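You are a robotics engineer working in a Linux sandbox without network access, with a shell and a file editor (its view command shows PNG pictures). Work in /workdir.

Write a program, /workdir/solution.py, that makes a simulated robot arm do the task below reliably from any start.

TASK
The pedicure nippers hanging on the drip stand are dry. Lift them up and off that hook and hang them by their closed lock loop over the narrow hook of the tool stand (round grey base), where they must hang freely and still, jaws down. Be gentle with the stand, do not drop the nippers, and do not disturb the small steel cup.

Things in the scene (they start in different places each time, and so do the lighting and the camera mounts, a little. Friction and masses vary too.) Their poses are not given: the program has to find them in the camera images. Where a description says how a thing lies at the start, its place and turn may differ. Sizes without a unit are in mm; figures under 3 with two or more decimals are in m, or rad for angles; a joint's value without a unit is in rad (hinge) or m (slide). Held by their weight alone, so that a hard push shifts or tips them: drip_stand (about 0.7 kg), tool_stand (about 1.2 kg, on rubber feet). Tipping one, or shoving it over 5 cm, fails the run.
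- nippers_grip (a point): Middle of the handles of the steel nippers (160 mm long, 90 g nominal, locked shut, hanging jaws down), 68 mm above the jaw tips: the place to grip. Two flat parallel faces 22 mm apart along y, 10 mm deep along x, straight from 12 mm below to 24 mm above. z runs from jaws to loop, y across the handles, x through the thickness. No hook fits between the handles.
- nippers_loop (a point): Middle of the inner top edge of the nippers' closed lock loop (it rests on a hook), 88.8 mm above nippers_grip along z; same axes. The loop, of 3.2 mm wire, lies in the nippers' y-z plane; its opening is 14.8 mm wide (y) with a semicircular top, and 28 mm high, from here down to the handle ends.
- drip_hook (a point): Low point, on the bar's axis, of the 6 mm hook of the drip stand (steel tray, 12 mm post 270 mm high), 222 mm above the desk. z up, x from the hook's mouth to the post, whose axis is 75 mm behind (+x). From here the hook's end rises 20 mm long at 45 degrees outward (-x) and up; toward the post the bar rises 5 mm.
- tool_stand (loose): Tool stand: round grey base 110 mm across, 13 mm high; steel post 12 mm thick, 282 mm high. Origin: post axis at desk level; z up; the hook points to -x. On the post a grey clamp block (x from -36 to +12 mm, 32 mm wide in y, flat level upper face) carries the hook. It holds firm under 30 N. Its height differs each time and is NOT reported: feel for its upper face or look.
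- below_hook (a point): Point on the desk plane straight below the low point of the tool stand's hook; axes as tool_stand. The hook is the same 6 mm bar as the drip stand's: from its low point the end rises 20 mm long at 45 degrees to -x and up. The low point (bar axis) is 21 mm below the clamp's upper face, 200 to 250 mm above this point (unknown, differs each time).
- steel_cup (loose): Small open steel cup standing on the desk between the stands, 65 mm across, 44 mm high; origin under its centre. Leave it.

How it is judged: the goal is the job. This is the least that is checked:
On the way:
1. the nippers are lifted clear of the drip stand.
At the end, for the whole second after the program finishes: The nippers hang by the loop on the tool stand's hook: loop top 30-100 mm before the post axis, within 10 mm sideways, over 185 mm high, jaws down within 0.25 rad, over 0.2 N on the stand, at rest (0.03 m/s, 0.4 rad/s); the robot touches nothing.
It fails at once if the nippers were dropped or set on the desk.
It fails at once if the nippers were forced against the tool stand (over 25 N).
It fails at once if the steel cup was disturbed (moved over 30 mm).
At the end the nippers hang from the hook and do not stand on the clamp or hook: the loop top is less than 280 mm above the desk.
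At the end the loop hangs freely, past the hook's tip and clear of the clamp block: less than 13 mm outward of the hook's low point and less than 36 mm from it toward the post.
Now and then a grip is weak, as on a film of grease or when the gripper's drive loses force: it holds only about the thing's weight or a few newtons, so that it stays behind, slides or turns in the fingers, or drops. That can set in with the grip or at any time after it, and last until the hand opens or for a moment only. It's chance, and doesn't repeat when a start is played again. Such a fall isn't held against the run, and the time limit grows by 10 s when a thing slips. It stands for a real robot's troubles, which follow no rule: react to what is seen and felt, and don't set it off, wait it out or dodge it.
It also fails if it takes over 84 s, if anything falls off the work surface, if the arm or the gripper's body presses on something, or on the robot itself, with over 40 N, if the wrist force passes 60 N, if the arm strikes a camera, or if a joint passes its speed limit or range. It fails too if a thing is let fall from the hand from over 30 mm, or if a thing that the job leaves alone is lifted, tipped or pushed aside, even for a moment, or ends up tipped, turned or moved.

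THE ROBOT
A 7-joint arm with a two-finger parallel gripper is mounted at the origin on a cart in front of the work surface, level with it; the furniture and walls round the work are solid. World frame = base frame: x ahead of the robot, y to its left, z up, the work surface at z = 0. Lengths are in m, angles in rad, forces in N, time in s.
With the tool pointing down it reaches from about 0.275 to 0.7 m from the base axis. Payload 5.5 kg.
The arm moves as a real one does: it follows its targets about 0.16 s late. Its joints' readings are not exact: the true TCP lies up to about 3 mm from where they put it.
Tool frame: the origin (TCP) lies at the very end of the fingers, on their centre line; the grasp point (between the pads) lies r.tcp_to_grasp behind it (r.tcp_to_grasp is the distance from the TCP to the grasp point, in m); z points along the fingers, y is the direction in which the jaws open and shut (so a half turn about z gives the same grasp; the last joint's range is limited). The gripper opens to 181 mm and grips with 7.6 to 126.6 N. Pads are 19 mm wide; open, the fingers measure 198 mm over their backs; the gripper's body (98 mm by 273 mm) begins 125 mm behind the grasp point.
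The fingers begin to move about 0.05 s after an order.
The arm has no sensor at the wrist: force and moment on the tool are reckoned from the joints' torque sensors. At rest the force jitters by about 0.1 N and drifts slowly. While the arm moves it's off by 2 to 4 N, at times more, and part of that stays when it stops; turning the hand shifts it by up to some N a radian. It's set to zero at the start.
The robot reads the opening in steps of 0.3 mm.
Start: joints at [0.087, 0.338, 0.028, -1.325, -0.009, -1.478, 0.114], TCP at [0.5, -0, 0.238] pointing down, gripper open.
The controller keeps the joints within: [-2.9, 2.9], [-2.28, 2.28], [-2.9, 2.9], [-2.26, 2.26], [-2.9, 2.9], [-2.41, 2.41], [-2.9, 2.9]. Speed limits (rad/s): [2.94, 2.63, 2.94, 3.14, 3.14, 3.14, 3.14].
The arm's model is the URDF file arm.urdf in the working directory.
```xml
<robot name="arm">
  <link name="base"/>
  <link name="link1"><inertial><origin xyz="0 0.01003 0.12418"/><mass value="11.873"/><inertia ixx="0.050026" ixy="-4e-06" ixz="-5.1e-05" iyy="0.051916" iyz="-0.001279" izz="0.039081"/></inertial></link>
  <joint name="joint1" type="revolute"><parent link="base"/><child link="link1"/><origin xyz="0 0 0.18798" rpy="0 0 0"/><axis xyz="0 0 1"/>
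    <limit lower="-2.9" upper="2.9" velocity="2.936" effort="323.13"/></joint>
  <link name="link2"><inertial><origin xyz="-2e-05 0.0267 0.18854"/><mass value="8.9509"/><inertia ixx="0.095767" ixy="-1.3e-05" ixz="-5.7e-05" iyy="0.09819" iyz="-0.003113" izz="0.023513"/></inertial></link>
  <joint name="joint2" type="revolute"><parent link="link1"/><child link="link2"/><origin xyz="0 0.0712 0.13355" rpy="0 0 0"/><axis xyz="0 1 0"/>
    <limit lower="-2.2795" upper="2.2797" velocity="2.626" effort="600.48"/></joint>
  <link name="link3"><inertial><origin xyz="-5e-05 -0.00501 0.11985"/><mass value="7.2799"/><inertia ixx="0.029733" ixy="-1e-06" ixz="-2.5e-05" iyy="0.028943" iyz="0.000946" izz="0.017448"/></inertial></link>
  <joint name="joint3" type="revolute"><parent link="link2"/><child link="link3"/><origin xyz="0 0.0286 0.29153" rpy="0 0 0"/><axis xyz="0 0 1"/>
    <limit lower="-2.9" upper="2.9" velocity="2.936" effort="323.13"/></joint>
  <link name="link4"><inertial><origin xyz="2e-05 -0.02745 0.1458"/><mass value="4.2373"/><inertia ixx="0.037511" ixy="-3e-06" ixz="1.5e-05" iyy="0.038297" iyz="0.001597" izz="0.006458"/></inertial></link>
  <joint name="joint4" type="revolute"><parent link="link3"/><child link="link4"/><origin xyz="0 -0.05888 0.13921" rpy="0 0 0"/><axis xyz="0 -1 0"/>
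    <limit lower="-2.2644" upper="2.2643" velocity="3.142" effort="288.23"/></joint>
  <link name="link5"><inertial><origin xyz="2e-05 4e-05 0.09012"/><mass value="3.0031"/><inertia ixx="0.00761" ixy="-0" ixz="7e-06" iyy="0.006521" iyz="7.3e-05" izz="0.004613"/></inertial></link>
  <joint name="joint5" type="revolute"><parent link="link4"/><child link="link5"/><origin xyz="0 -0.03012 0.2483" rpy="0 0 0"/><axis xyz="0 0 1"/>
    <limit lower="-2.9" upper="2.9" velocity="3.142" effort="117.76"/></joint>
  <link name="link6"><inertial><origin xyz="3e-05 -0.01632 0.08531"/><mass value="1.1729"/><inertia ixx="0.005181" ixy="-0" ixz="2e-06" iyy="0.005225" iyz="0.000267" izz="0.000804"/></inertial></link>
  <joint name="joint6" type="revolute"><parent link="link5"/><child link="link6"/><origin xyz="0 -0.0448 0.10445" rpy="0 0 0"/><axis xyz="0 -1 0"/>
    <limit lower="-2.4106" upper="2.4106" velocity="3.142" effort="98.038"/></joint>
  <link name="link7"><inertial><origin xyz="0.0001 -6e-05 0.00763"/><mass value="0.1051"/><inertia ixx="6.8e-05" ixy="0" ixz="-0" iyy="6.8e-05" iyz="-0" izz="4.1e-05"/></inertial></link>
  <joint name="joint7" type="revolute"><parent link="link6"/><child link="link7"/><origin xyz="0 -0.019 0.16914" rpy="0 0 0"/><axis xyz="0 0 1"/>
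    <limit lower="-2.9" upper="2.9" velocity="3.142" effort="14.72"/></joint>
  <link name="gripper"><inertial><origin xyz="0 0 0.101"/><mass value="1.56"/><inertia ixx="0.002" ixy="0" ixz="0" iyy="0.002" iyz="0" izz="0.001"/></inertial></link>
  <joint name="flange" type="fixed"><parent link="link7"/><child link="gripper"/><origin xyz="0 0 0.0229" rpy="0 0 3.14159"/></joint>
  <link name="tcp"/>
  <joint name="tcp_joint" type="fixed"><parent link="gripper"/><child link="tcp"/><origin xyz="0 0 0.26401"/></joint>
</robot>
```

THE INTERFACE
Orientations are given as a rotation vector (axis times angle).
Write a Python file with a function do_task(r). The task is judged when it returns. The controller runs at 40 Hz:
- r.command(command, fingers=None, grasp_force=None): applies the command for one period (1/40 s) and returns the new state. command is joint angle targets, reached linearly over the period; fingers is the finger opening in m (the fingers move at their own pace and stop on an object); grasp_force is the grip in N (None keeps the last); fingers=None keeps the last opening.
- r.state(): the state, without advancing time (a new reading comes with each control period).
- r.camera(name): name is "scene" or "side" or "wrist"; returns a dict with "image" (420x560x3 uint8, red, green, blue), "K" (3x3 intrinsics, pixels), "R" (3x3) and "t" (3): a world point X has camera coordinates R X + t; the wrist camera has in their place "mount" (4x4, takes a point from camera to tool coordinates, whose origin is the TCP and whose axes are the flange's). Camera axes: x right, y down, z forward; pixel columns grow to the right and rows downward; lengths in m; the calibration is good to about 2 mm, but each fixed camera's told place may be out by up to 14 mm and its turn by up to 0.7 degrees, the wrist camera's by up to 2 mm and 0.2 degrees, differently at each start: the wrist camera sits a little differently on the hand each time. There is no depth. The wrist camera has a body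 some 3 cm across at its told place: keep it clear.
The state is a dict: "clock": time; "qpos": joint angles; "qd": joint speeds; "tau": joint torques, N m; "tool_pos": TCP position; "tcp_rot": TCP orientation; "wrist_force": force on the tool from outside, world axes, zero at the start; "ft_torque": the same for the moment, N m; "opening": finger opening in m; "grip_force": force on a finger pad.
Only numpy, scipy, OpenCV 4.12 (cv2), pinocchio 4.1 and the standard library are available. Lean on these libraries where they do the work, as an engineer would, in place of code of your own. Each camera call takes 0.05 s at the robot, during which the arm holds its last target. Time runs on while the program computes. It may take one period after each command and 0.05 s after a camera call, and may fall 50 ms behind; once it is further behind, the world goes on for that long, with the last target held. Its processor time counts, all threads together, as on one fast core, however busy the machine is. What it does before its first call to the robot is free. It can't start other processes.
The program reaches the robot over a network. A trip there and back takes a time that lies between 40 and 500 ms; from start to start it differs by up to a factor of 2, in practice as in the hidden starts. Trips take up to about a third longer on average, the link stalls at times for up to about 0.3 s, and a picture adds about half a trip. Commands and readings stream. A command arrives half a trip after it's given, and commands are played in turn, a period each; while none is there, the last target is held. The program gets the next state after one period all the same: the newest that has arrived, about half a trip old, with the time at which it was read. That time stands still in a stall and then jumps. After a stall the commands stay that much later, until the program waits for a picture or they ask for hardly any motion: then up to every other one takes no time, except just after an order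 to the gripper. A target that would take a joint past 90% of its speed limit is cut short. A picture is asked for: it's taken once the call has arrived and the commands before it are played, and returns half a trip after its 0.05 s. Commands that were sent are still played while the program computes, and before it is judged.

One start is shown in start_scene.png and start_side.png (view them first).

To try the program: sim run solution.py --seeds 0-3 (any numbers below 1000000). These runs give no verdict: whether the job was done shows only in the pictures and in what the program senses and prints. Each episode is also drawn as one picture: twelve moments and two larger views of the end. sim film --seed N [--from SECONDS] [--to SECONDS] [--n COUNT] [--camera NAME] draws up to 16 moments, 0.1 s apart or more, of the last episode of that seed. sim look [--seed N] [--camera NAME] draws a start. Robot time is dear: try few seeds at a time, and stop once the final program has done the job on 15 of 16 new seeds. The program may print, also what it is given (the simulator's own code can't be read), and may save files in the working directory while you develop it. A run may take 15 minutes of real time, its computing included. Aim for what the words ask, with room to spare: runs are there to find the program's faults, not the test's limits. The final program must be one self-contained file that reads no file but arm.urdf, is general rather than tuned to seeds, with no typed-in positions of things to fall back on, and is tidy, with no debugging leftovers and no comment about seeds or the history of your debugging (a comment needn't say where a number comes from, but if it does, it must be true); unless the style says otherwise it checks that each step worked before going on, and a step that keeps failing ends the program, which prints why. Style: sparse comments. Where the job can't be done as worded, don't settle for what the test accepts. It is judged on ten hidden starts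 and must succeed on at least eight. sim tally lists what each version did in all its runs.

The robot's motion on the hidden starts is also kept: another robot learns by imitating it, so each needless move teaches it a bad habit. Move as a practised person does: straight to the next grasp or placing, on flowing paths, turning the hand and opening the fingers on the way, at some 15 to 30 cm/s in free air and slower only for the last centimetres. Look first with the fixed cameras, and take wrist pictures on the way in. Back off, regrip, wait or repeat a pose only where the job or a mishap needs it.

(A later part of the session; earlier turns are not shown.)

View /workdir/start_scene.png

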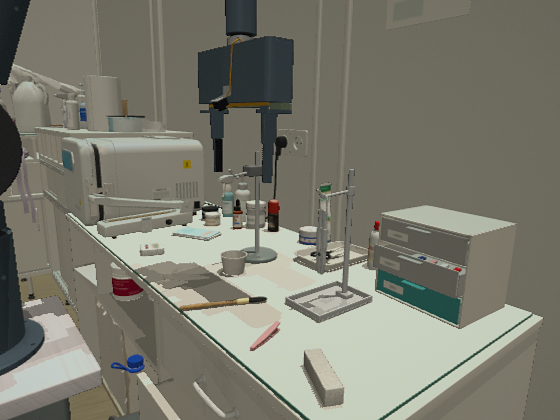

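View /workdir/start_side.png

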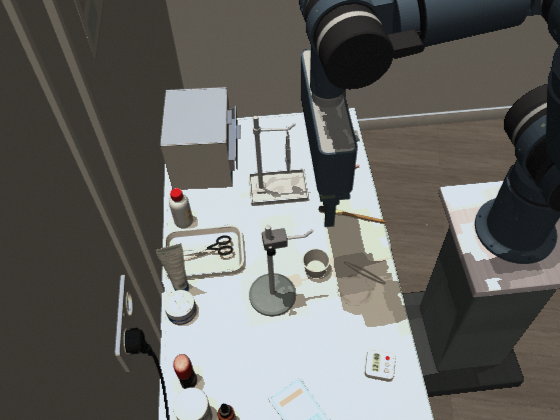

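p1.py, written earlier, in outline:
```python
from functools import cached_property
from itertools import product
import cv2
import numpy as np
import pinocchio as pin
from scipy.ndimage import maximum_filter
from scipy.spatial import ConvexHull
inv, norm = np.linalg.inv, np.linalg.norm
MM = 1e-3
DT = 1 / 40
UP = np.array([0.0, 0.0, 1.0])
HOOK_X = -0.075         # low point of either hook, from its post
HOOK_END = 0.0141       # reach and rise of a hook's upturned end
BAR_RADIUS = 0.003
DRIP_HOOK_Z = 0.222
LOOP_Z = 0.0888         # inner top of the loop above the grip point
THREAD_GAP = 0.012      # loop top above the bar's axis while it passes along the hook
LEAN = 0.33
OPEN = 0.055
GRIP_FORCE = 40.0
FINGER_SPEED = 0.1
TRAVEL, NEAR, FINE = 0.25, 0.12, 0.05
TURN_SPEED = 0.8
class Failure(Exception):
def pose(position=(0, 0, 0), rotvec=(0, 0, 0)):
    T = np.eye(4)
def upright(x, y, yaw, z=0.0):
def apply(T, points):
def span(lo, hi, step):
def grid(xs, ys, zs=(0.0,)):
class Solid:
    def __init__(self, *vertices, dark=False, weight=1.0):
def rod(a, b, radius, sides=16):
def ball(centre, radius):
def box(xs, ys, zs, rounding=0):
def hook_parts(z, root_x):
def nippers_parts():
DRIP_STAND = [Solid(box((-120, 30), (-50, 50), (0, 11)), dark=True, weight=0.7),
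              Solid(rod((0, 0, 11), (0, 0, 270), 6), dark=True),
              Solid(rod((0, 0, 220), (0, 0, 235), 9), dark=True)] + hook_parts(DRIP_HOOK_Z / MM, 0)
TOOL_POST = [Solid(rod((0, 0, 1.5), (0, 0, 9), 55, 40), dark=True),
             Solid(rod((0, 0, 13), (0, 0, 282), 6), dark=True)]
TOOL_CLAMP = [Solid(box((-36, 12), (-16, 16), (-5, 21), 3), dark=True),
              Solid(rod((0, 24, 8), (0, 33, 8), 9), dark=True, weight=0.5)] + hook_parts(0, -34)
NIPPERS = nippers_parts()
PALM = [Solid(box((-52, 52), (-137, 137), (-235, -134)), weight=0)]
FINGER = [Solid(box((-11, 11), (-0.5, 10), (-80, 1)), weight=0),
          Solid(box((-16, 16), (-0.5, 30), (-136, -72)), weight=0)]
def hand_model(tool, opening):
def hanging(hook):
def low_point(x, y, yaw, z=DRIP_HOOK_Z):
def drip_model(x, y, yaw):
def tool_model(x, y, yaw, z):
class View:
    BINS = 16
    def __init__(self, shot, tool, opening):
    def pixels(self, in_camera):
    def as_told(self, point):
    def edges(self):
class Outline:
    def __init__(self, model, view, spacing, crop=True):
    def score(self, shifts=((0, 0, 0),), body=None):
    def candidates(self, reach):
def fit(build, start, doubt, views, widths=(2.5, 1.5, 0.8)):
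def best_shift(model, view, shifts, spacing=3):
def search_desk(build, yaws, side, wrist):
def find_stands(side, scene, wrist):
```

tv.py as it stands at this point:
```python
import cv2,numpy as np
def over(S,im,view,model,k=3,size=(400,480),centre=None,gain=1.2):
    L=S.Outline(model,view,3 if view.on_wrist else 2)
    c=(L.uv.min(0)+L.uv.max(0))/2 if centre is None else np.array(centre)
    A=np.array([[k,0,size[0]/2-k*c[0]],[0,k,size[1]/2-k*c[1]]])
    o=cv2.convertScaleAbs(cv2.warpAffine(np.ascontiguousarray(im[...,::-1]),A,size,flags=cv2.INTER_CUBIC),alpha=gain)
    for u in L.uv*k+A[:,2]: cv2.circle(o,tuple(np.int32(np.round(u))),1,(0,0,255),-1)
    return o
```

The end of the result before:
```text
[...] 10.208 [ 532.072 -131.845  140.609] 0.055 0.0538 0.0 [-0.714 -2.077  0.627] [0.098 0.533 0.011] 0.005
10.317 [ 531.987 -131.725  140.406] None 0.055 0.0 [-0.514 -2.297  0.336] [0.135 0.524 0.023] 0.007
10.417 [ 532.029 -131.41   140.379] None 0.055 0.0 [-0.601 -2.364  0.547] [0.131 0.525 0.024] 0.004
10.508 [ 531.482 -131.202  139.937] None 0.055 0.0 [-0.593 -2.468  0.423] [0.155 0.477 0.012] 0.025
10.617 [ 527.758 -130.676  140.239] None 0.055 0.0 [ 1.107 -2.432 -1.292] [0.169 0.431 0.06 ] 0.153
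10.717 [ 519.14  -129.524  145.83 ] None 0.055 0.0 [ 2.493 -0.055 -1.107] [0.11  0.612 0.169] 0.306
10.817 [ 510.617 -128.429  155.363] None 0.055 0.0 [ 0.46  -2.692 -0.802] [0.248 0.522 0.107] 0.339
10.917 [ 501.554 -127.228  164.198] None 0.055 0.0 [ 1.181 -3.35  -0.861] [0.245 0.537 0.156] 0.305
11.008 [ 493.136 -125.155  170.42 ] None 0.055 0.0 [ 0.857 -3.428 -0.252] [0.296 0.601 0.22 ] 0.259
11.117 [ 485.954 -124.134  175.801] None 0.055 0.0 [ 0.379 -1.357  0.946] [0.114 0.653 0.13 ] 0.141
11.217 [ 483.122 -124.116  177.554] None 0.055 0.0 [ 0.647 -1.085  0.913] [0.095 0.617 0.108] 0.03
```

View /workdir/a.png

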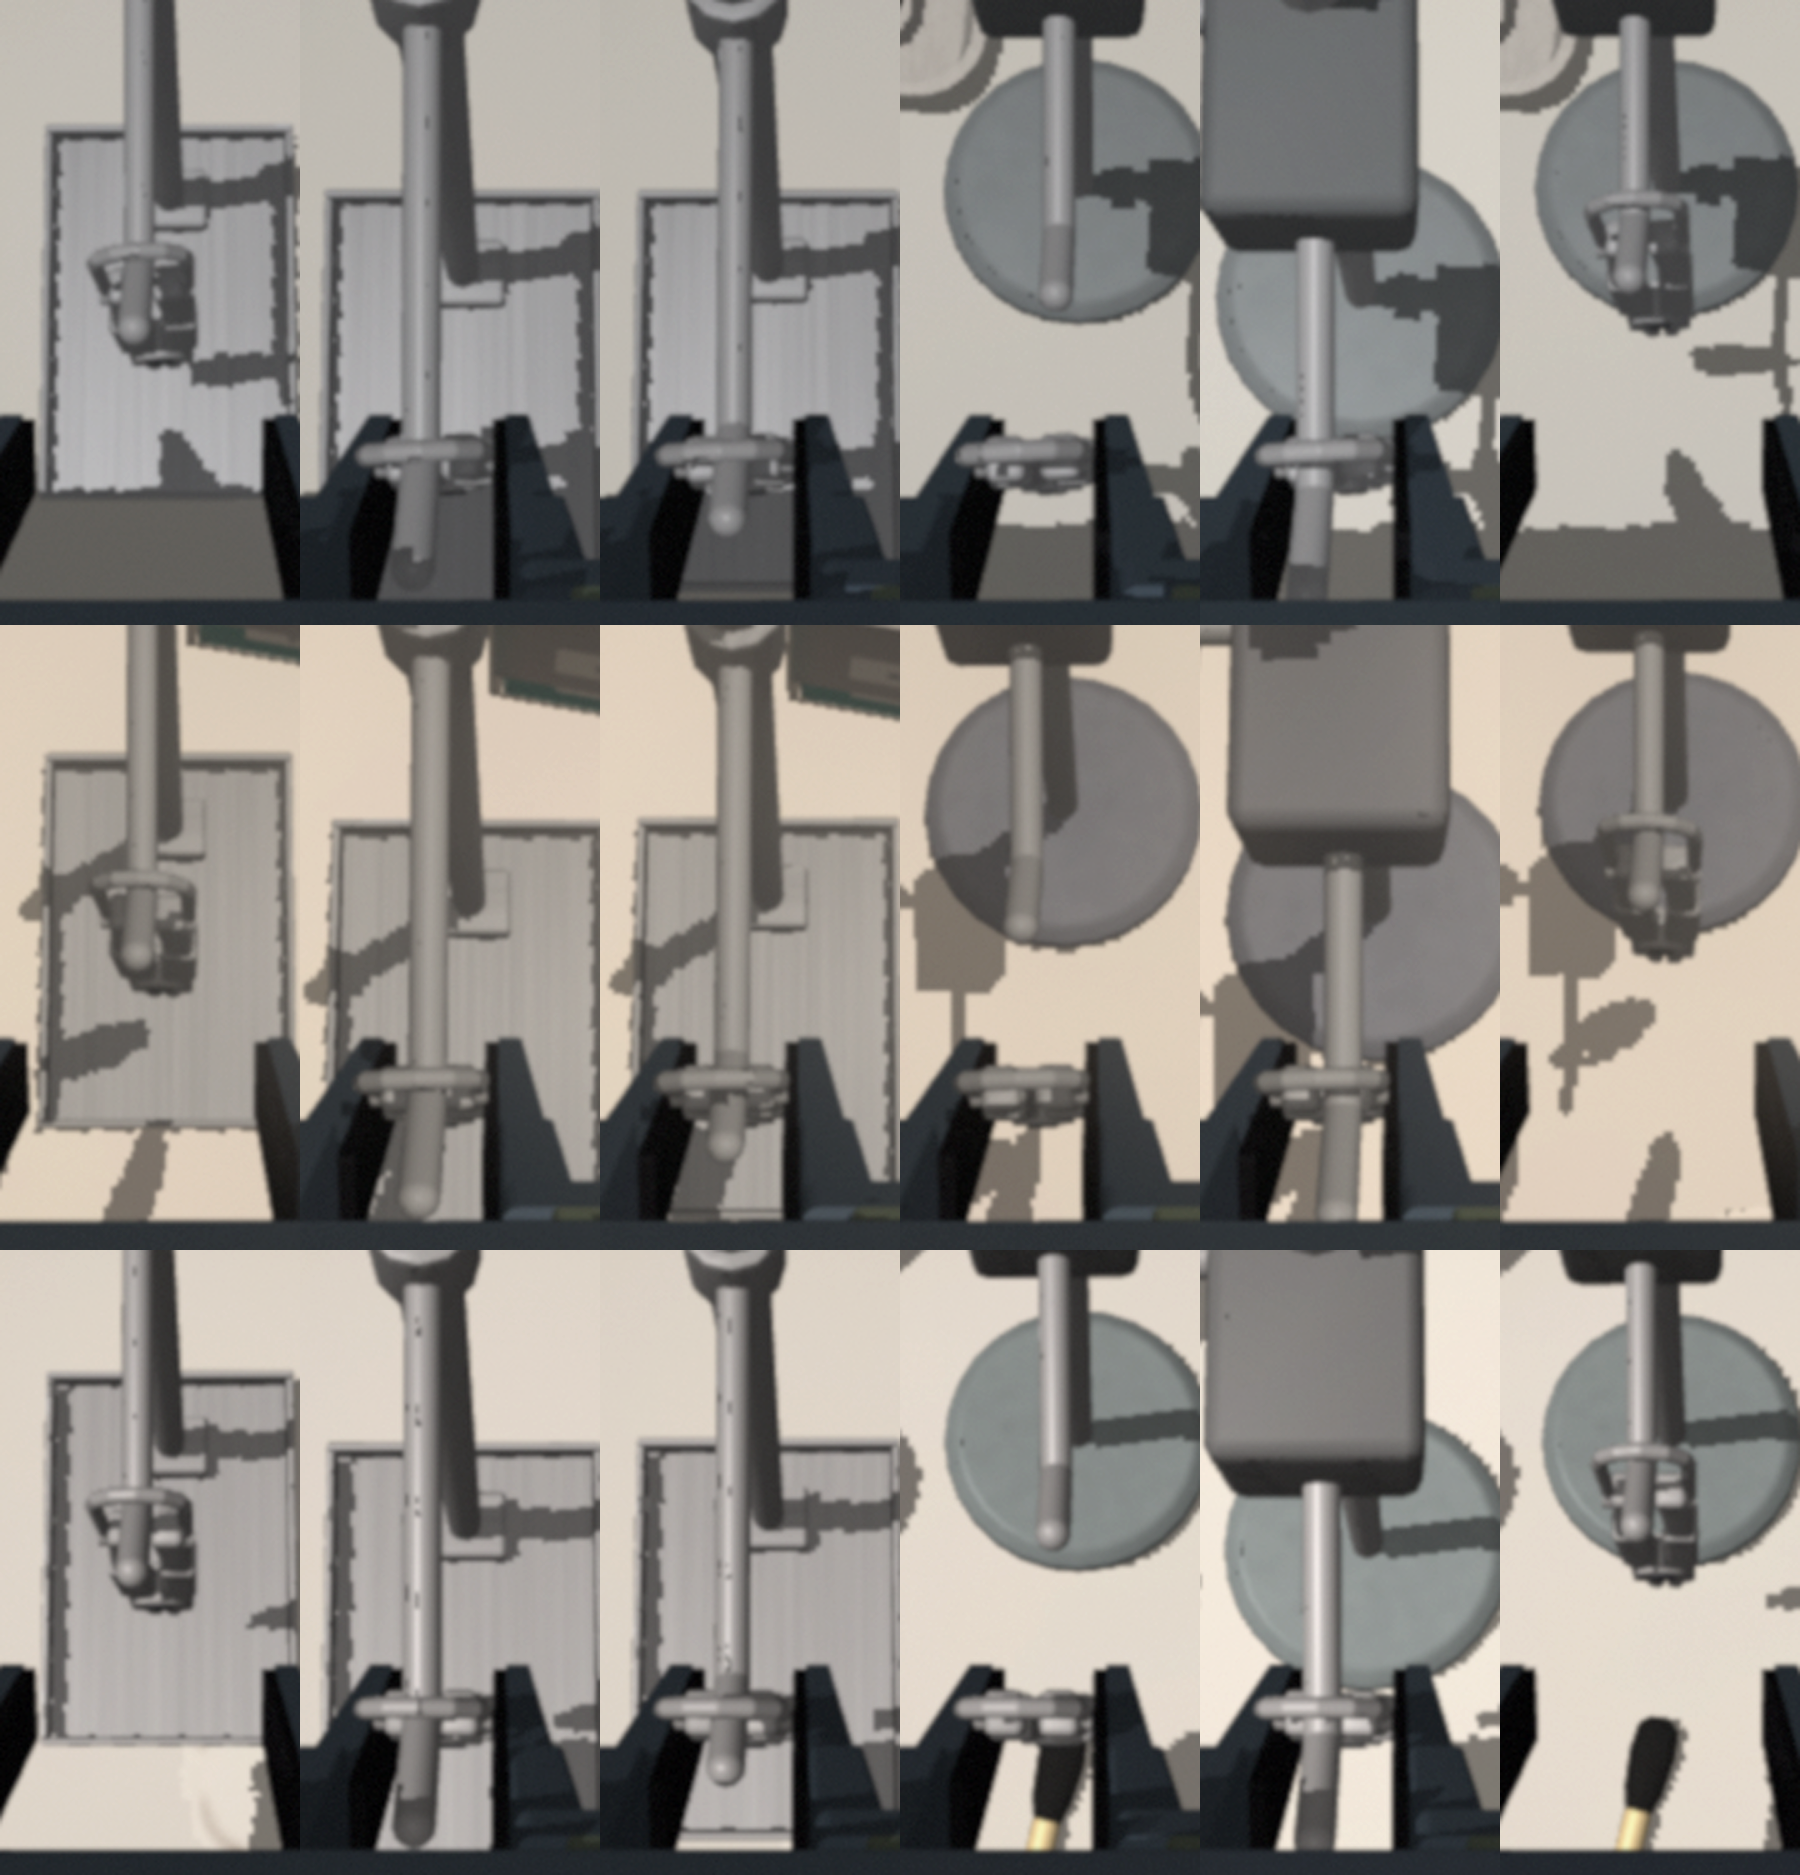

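```bash
cd /workdir; cat > t3.py <<'E'
import p1 as S,pickle,time,numpy as np,cv2,kin,sys
np.set_printoptions(precision=1,suppress=True,linewidth=160)
L=pickle.load(open(f'data/run_{sys.argv[1]}.pkl','rb'));st=L['st']
t=np.array([s['clock'] for s in st]);q=np.array([s['qpos'] for s in st]);c=np.array([s['cmd'] for s in st])
def sh(d): return np.array([np.interp(np.arange(len(t))-d,np.arange(len(t)),x) for x in c.T]).T
ds=np.arange(4,20,.1);E=np.array([((sh(d)-q)**2).mean(0) for d in ds]);print('delay',ds[E.argmin(0)]*25)
d=ds[E[:,0].argmin()];e=q-sh(d);v=np.gradient(sh(d),axis=0)*40
pe=np.array([kin.fk(a)[0]-kin.fk(b)[0] for a,b in zip(q,sh(d))])
im=np.full((1600,1700,3),255,np.uint8)
def pl(y,row,col): cv2.polylines(im,[np.int32(np.c_[t*1700/t[-1],row*200+100-np.clip(y,-99,99)])],False,col,1,cv2.LINE_AA)
for j in range(7): pl(0*t,j,(200,)*3);pl(e[:,j]*1e4,j,(0,0,255));pl(v[:,j]*300,j,(255,0,0))
pl(0*t,7,(200,)*3)
for j,col in enumerate(((0,0,255),(0,160,0),(255,0,0))): pl(pe[:,j]*2e4,7,col)
cv2.imwrite('a.png',im)
E
python3 t3.py 56596
cat > t4.py <<'E'
import p1 as S,pickle,numpy as np,cv2
from tv import over
rows=[]
for tag in ('56129','56596','93358'):
    L=pickle.load(open(f'data/run_{tag}.pkl','rb'));sh=L['shots']
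    V=[S.View(c,S.pose(s['tool_pos'],s['tcp_rot']),s['opening']) for n,c,s in sh]
    a,b=S.find_stands(*V[:3]);row=[]
    for i in (1,9,13):
        v=V[i];v.T=V[1].T
        N=S.hanging(S.low_point(*a)) if i==1 else S.hanging(S.low_point(*b)) if i==13 else v.tool@S.pose((0,0,-.0115))@np.diag([1,-1,-1,1])@S.pose(rotvec=(0,.33,0))
        c=v.pixels(S.apply(v.T@N,(0,0,.01)))
        row+=[over(S,sh[i][1]['image'],v,[(S.NIPPERS,N)],6,(300,620),c,1),over(S,sh[i][1]['image'],v,S.tool_model(*b),6,(300,620),c,1)]
    rows.append(np.hstack(row))
cv2.imwrite('b.png',np.vstack(rows))
E
python3 t4.py
```

View /workdir/a.png

View /workdir/b.png

```text
delay [250.  242.5 100.  242.5 260.  252.5 245. ]
```

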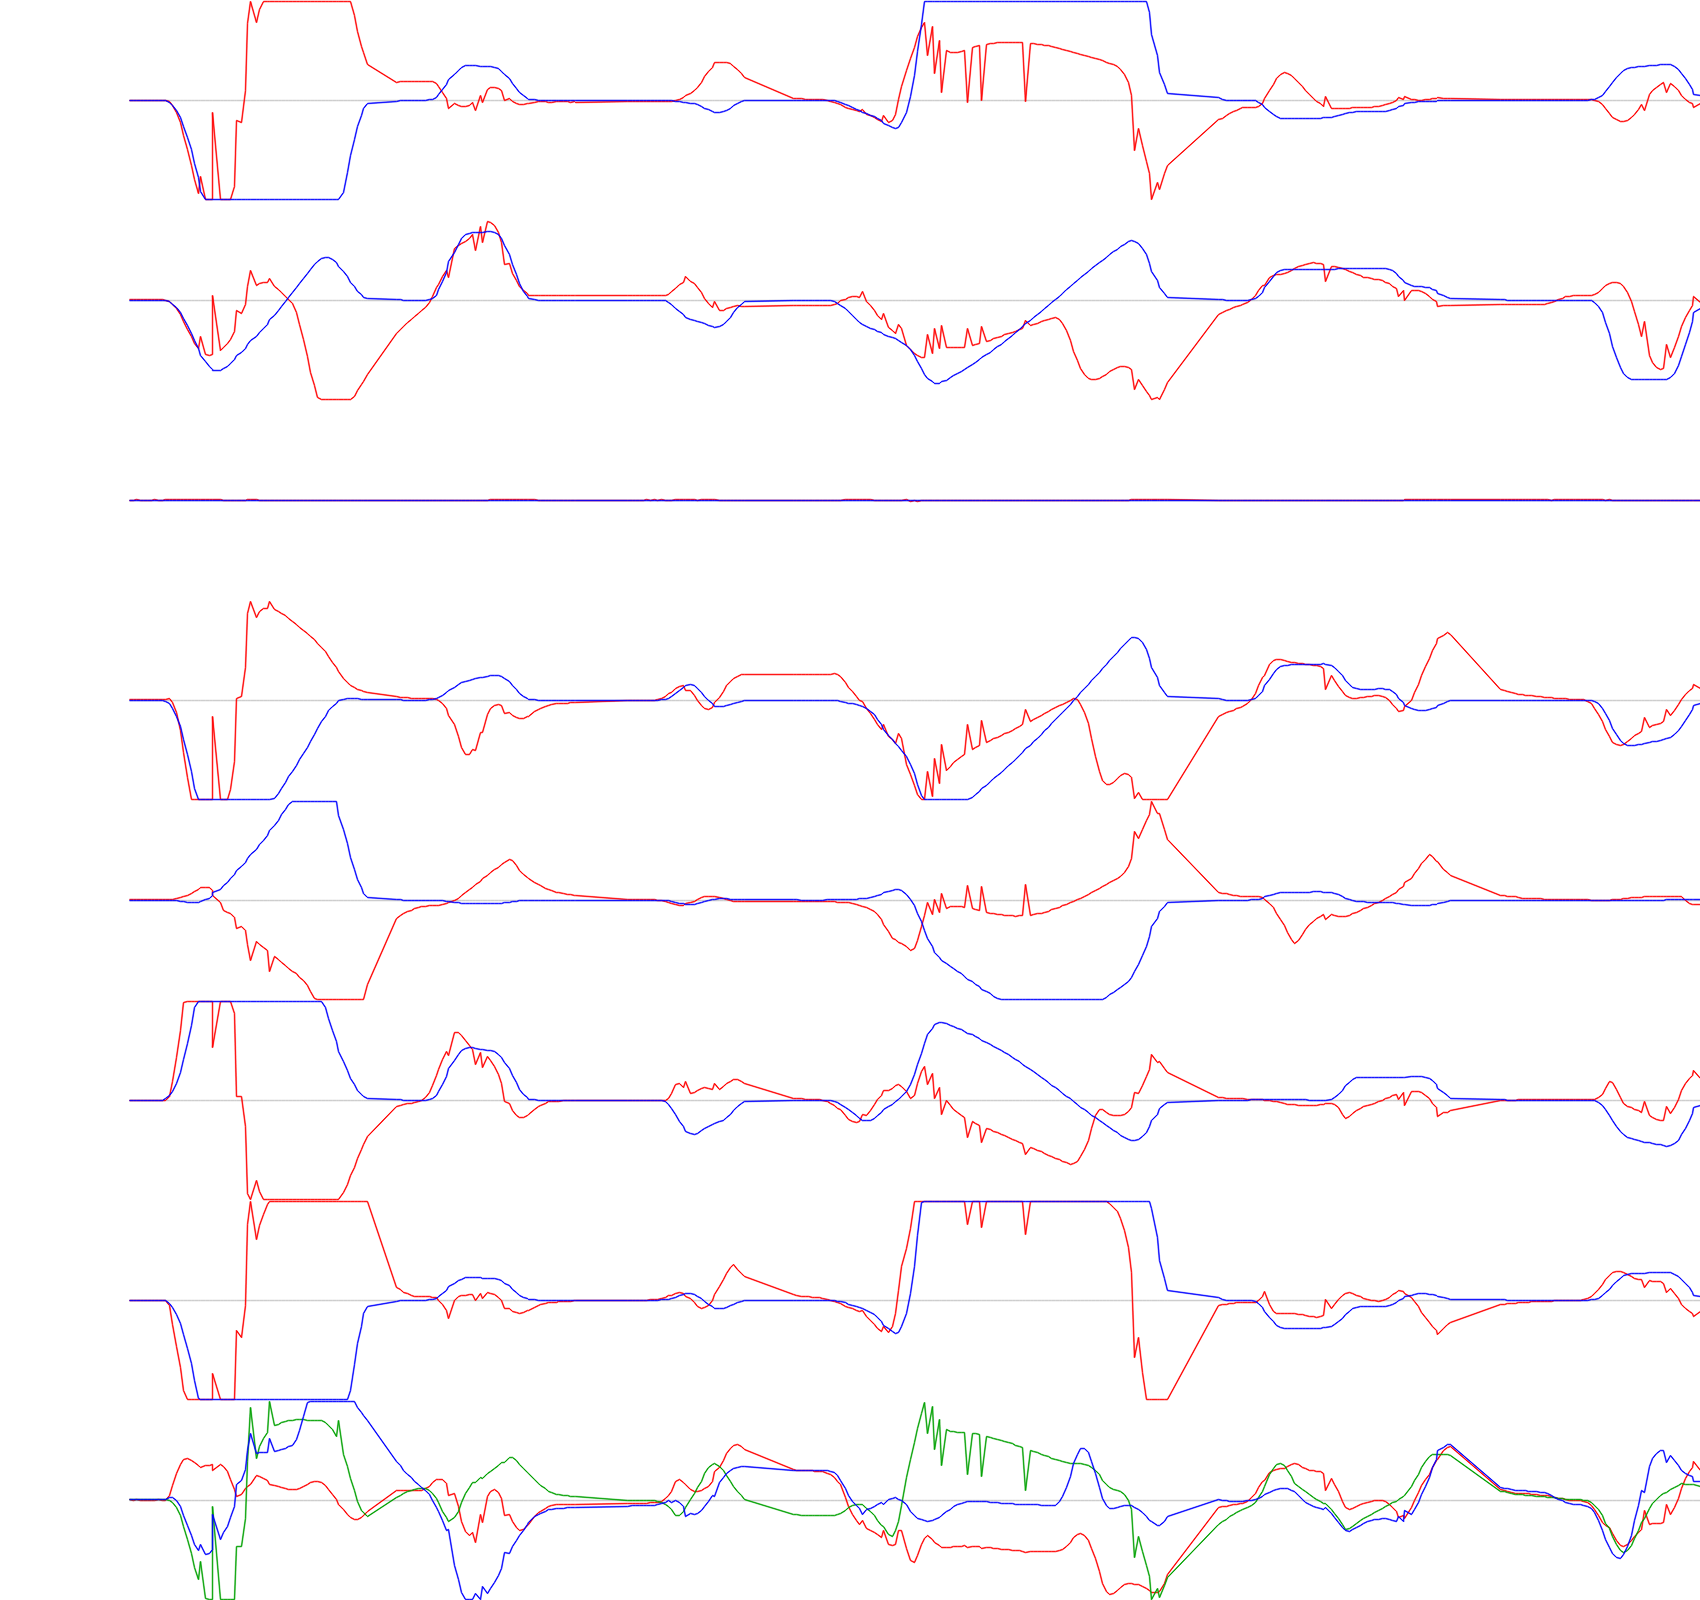

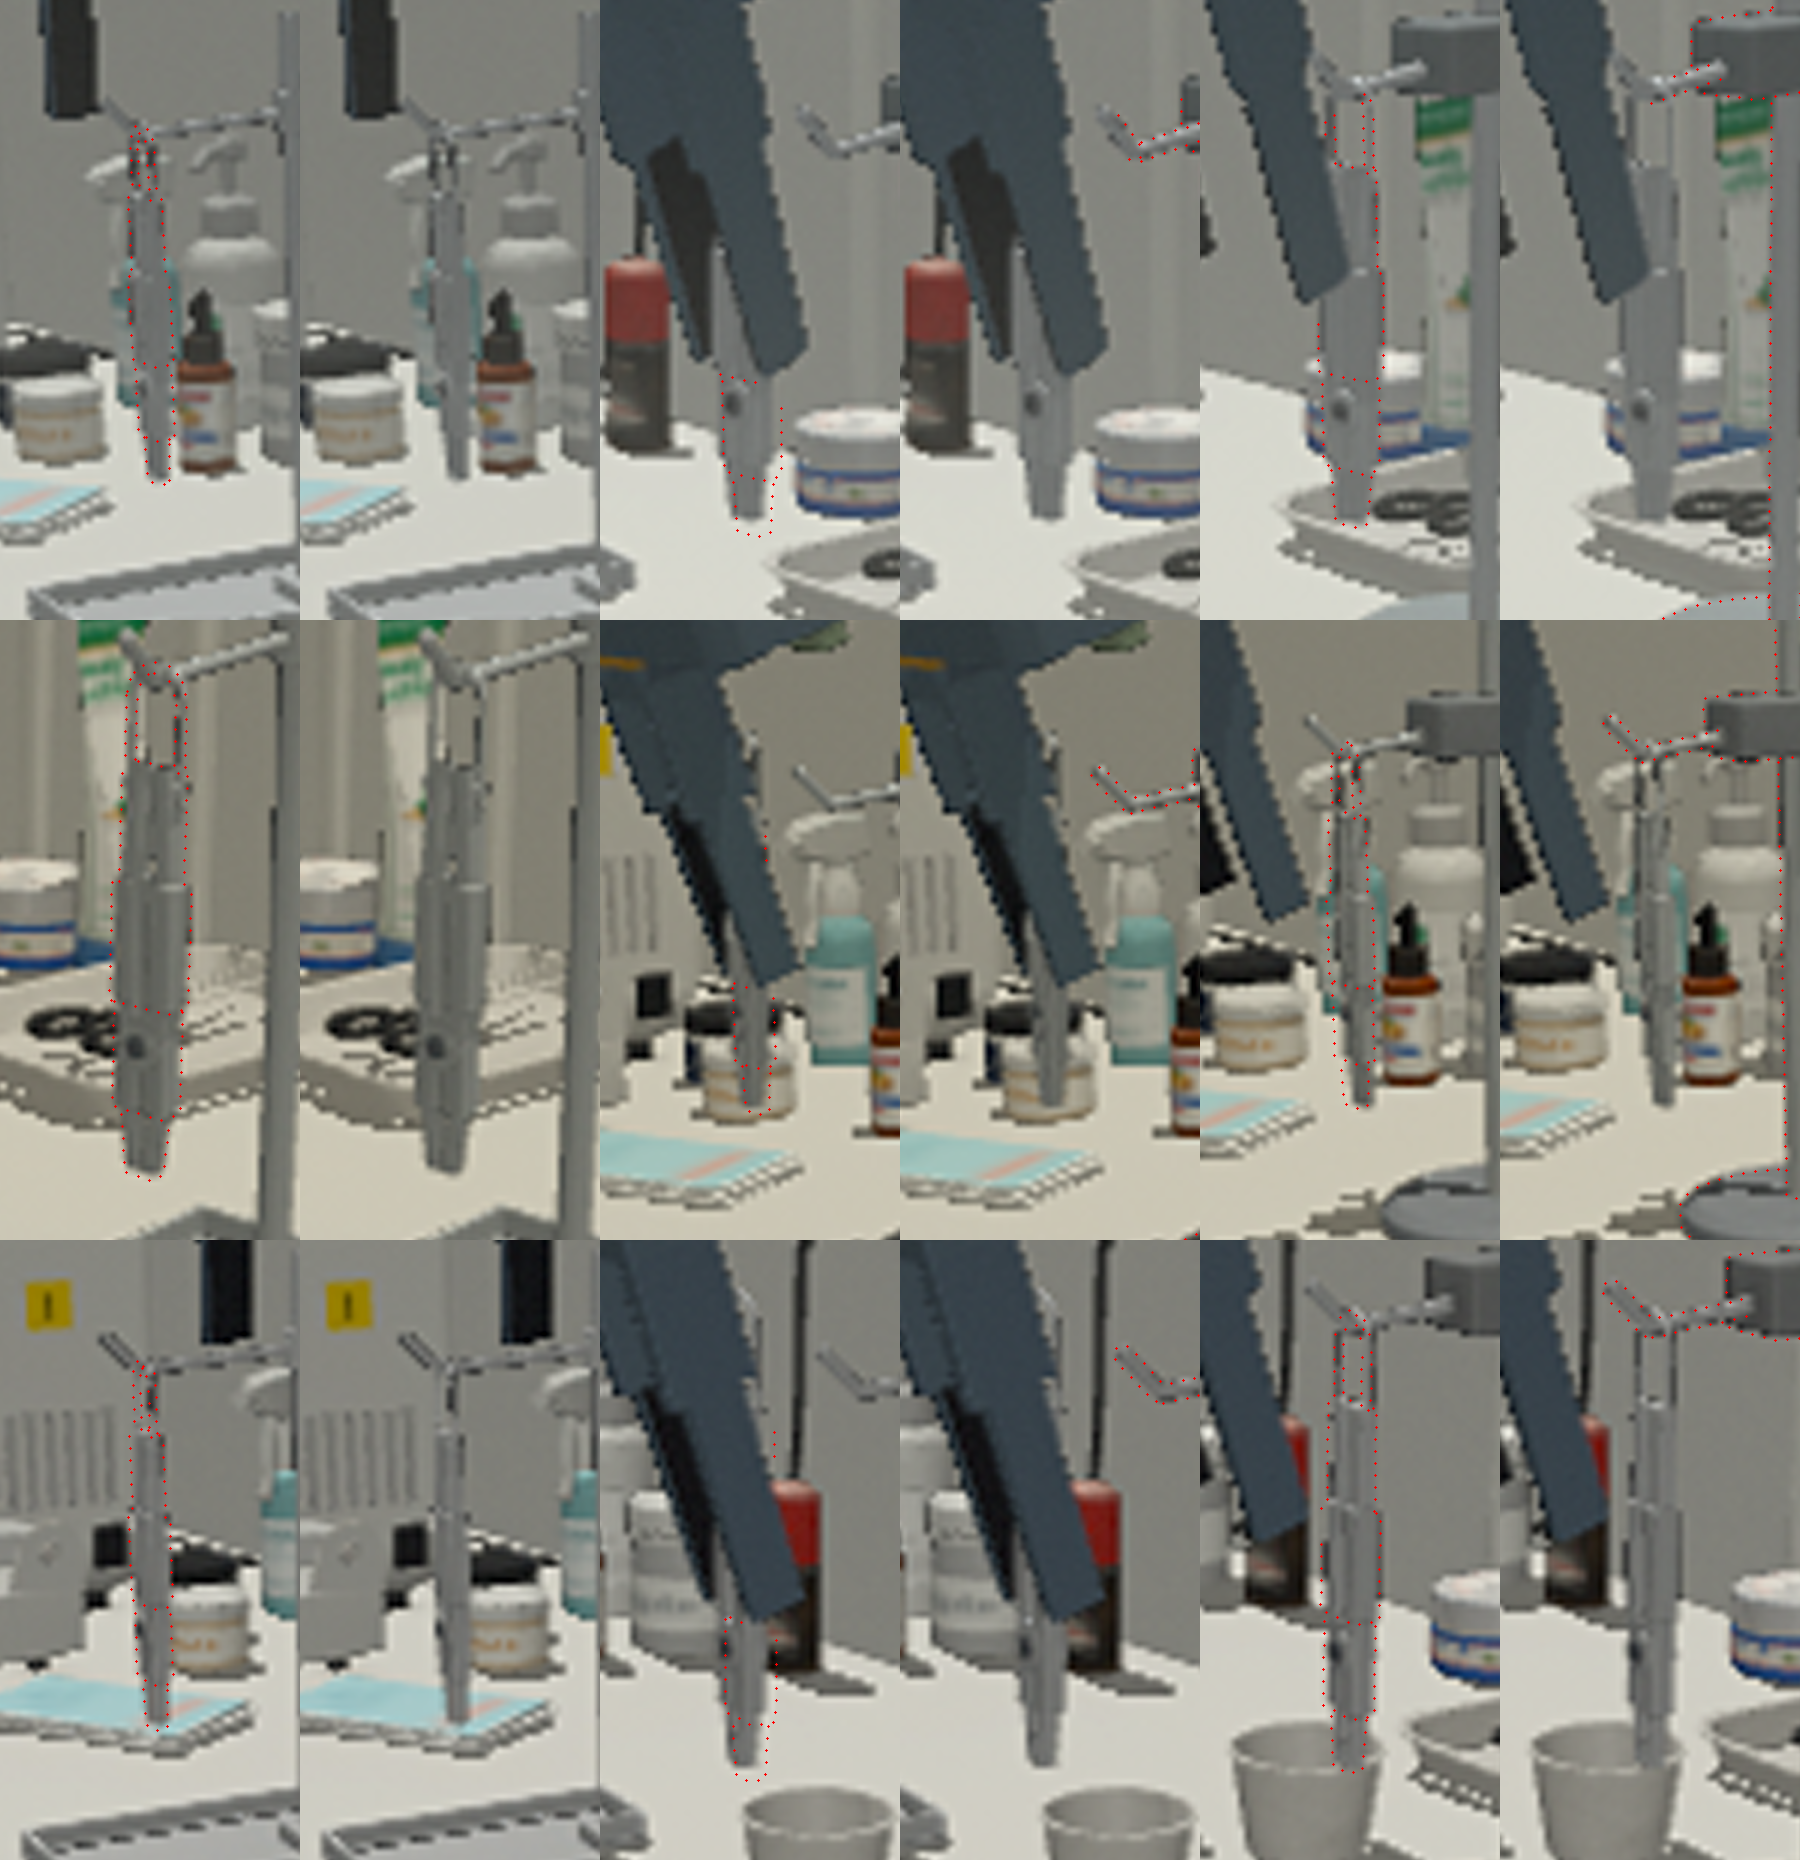

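```bash
cd /workdir; cat > fr.py <<'E'
import pickle,numpy as np
np.set_printoptions(precision=2,suppress=True,linewidth=160)
B,TA,D,F=[a.ravel() for a in np.meshgrid(np.arange(.5,14,.5)*1e-3,[.1,.15,.2,.25,.3,.4,.5,.7,1],np.arange(.1,.25,.0125),[.025,.05,.08,.11])]
tot=0
for tag in ('56129','56596','93358'):
    st=pickle.load(open(f'data/run_{tag}.pkl','rb'))['st']
    t=np.array([s['clock'] for s in st]);q=np.array([s['qpos'] for s in st]);c=np.array([s['cmd'] for s in st]);v=np.array([s['qd'] for s in st])
    T=np.arange(t[0],t[-1],.0125);E=np.zeros((7,len(B)))
    slow=np.interp(T,t,abs(v).max(1))<.2
    for j in (0,1,3,4,5,6):
        r=np.full(len(B),c[0,j]);x=r.copy();I=0*r;Q=np.interp(T,t,q[:,j])
        for k,tt in enumerate(T):
            r+=(np.interp(tt-D,t,c[:,j])-r)*.0125/F
            x=np.clip(x,r+I-B,r+I+B);I+=(r-x)*.0125/TA
            if slow[k]:E[j]+=abs(x-Q[k])/slow.sum()
        k=E[j].argmin();print(tag,j,B[k]*1e3,TA[k],D[k].round(3),F[k],(E[j,k]*1e3).round(2),(E[j,B<.0006].min()*1e3).round(2))
E
python3 fr.py
cat > t5.py <<'E'
import p1 as S,pickle,numpy as np,cv2,sys
rows=[]
for tag in sys.argv[1:]:
    L=pickle.load(open(f'data/run_{tag}.pkl','rb'))
    W=[c['image'] for n,c,s in L['shots'] if n=='wrist']
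    rows.append(np.hstack([cv2.resize(w[125:210,223:280,::-1],None,fx=4,fy=4,interpolation=2) for w in W[-8:]]))
cv2.imwrite('a.png',cv2.convertScaleAbs(np.vstack(rows),alpha=1.3))
E
python3 t5.py 56129 56596 93358
```

View /workdir/a.png

```text
56129 0 4.0 0.2 0.112 0.11 0.57 0.88
56129 1 10.0 0.15 0.188 0.025 1.26 1.38
56129 3 6.500000000000001 0.2 0.138 0.08 0.82 1.35
56129 4 3.5 0.25 0.125 0.11 0.16 0.45
56129 5 3.5 0.2 0.112 0.11 0.29 0.63
56129 6 2.5 0.2 0.112 0.11 0.27 0.55
56596 0 4.500000000000001 0.2 0.125 0.11 0.57 0.86
56596 1 2.5 0.3 0.212 0.025 1.1 1.21
56596 3 6.500000000000001 0.2 0.162 0.08 0.62 1.19
56596 4 3.0 0.25 0.2 0.11 0.35 0.56
56596 5 4.0 0.25 0.125 0.11 0.24 0.56
56596 6 2.0 0.25 0.138 0.11 0.39 0.59
93358 0 4.500000000000001 0.15 0.112 0.11 0.55 0.82
93358 1 3.0 0.15 0.175 0.05 1.02 1.08
93358 3 4.500000000000001 0.25 0.15 0.08 0.69 1.09
93358 4 3.5 0.25 0.138 0.11 0.13 0.45
93358 5 4.500000000000001 0.2 0.112 0.11 0.22 0.52
93358 6 3.0 0.2 0.112 0.11 0.23 0.44
```

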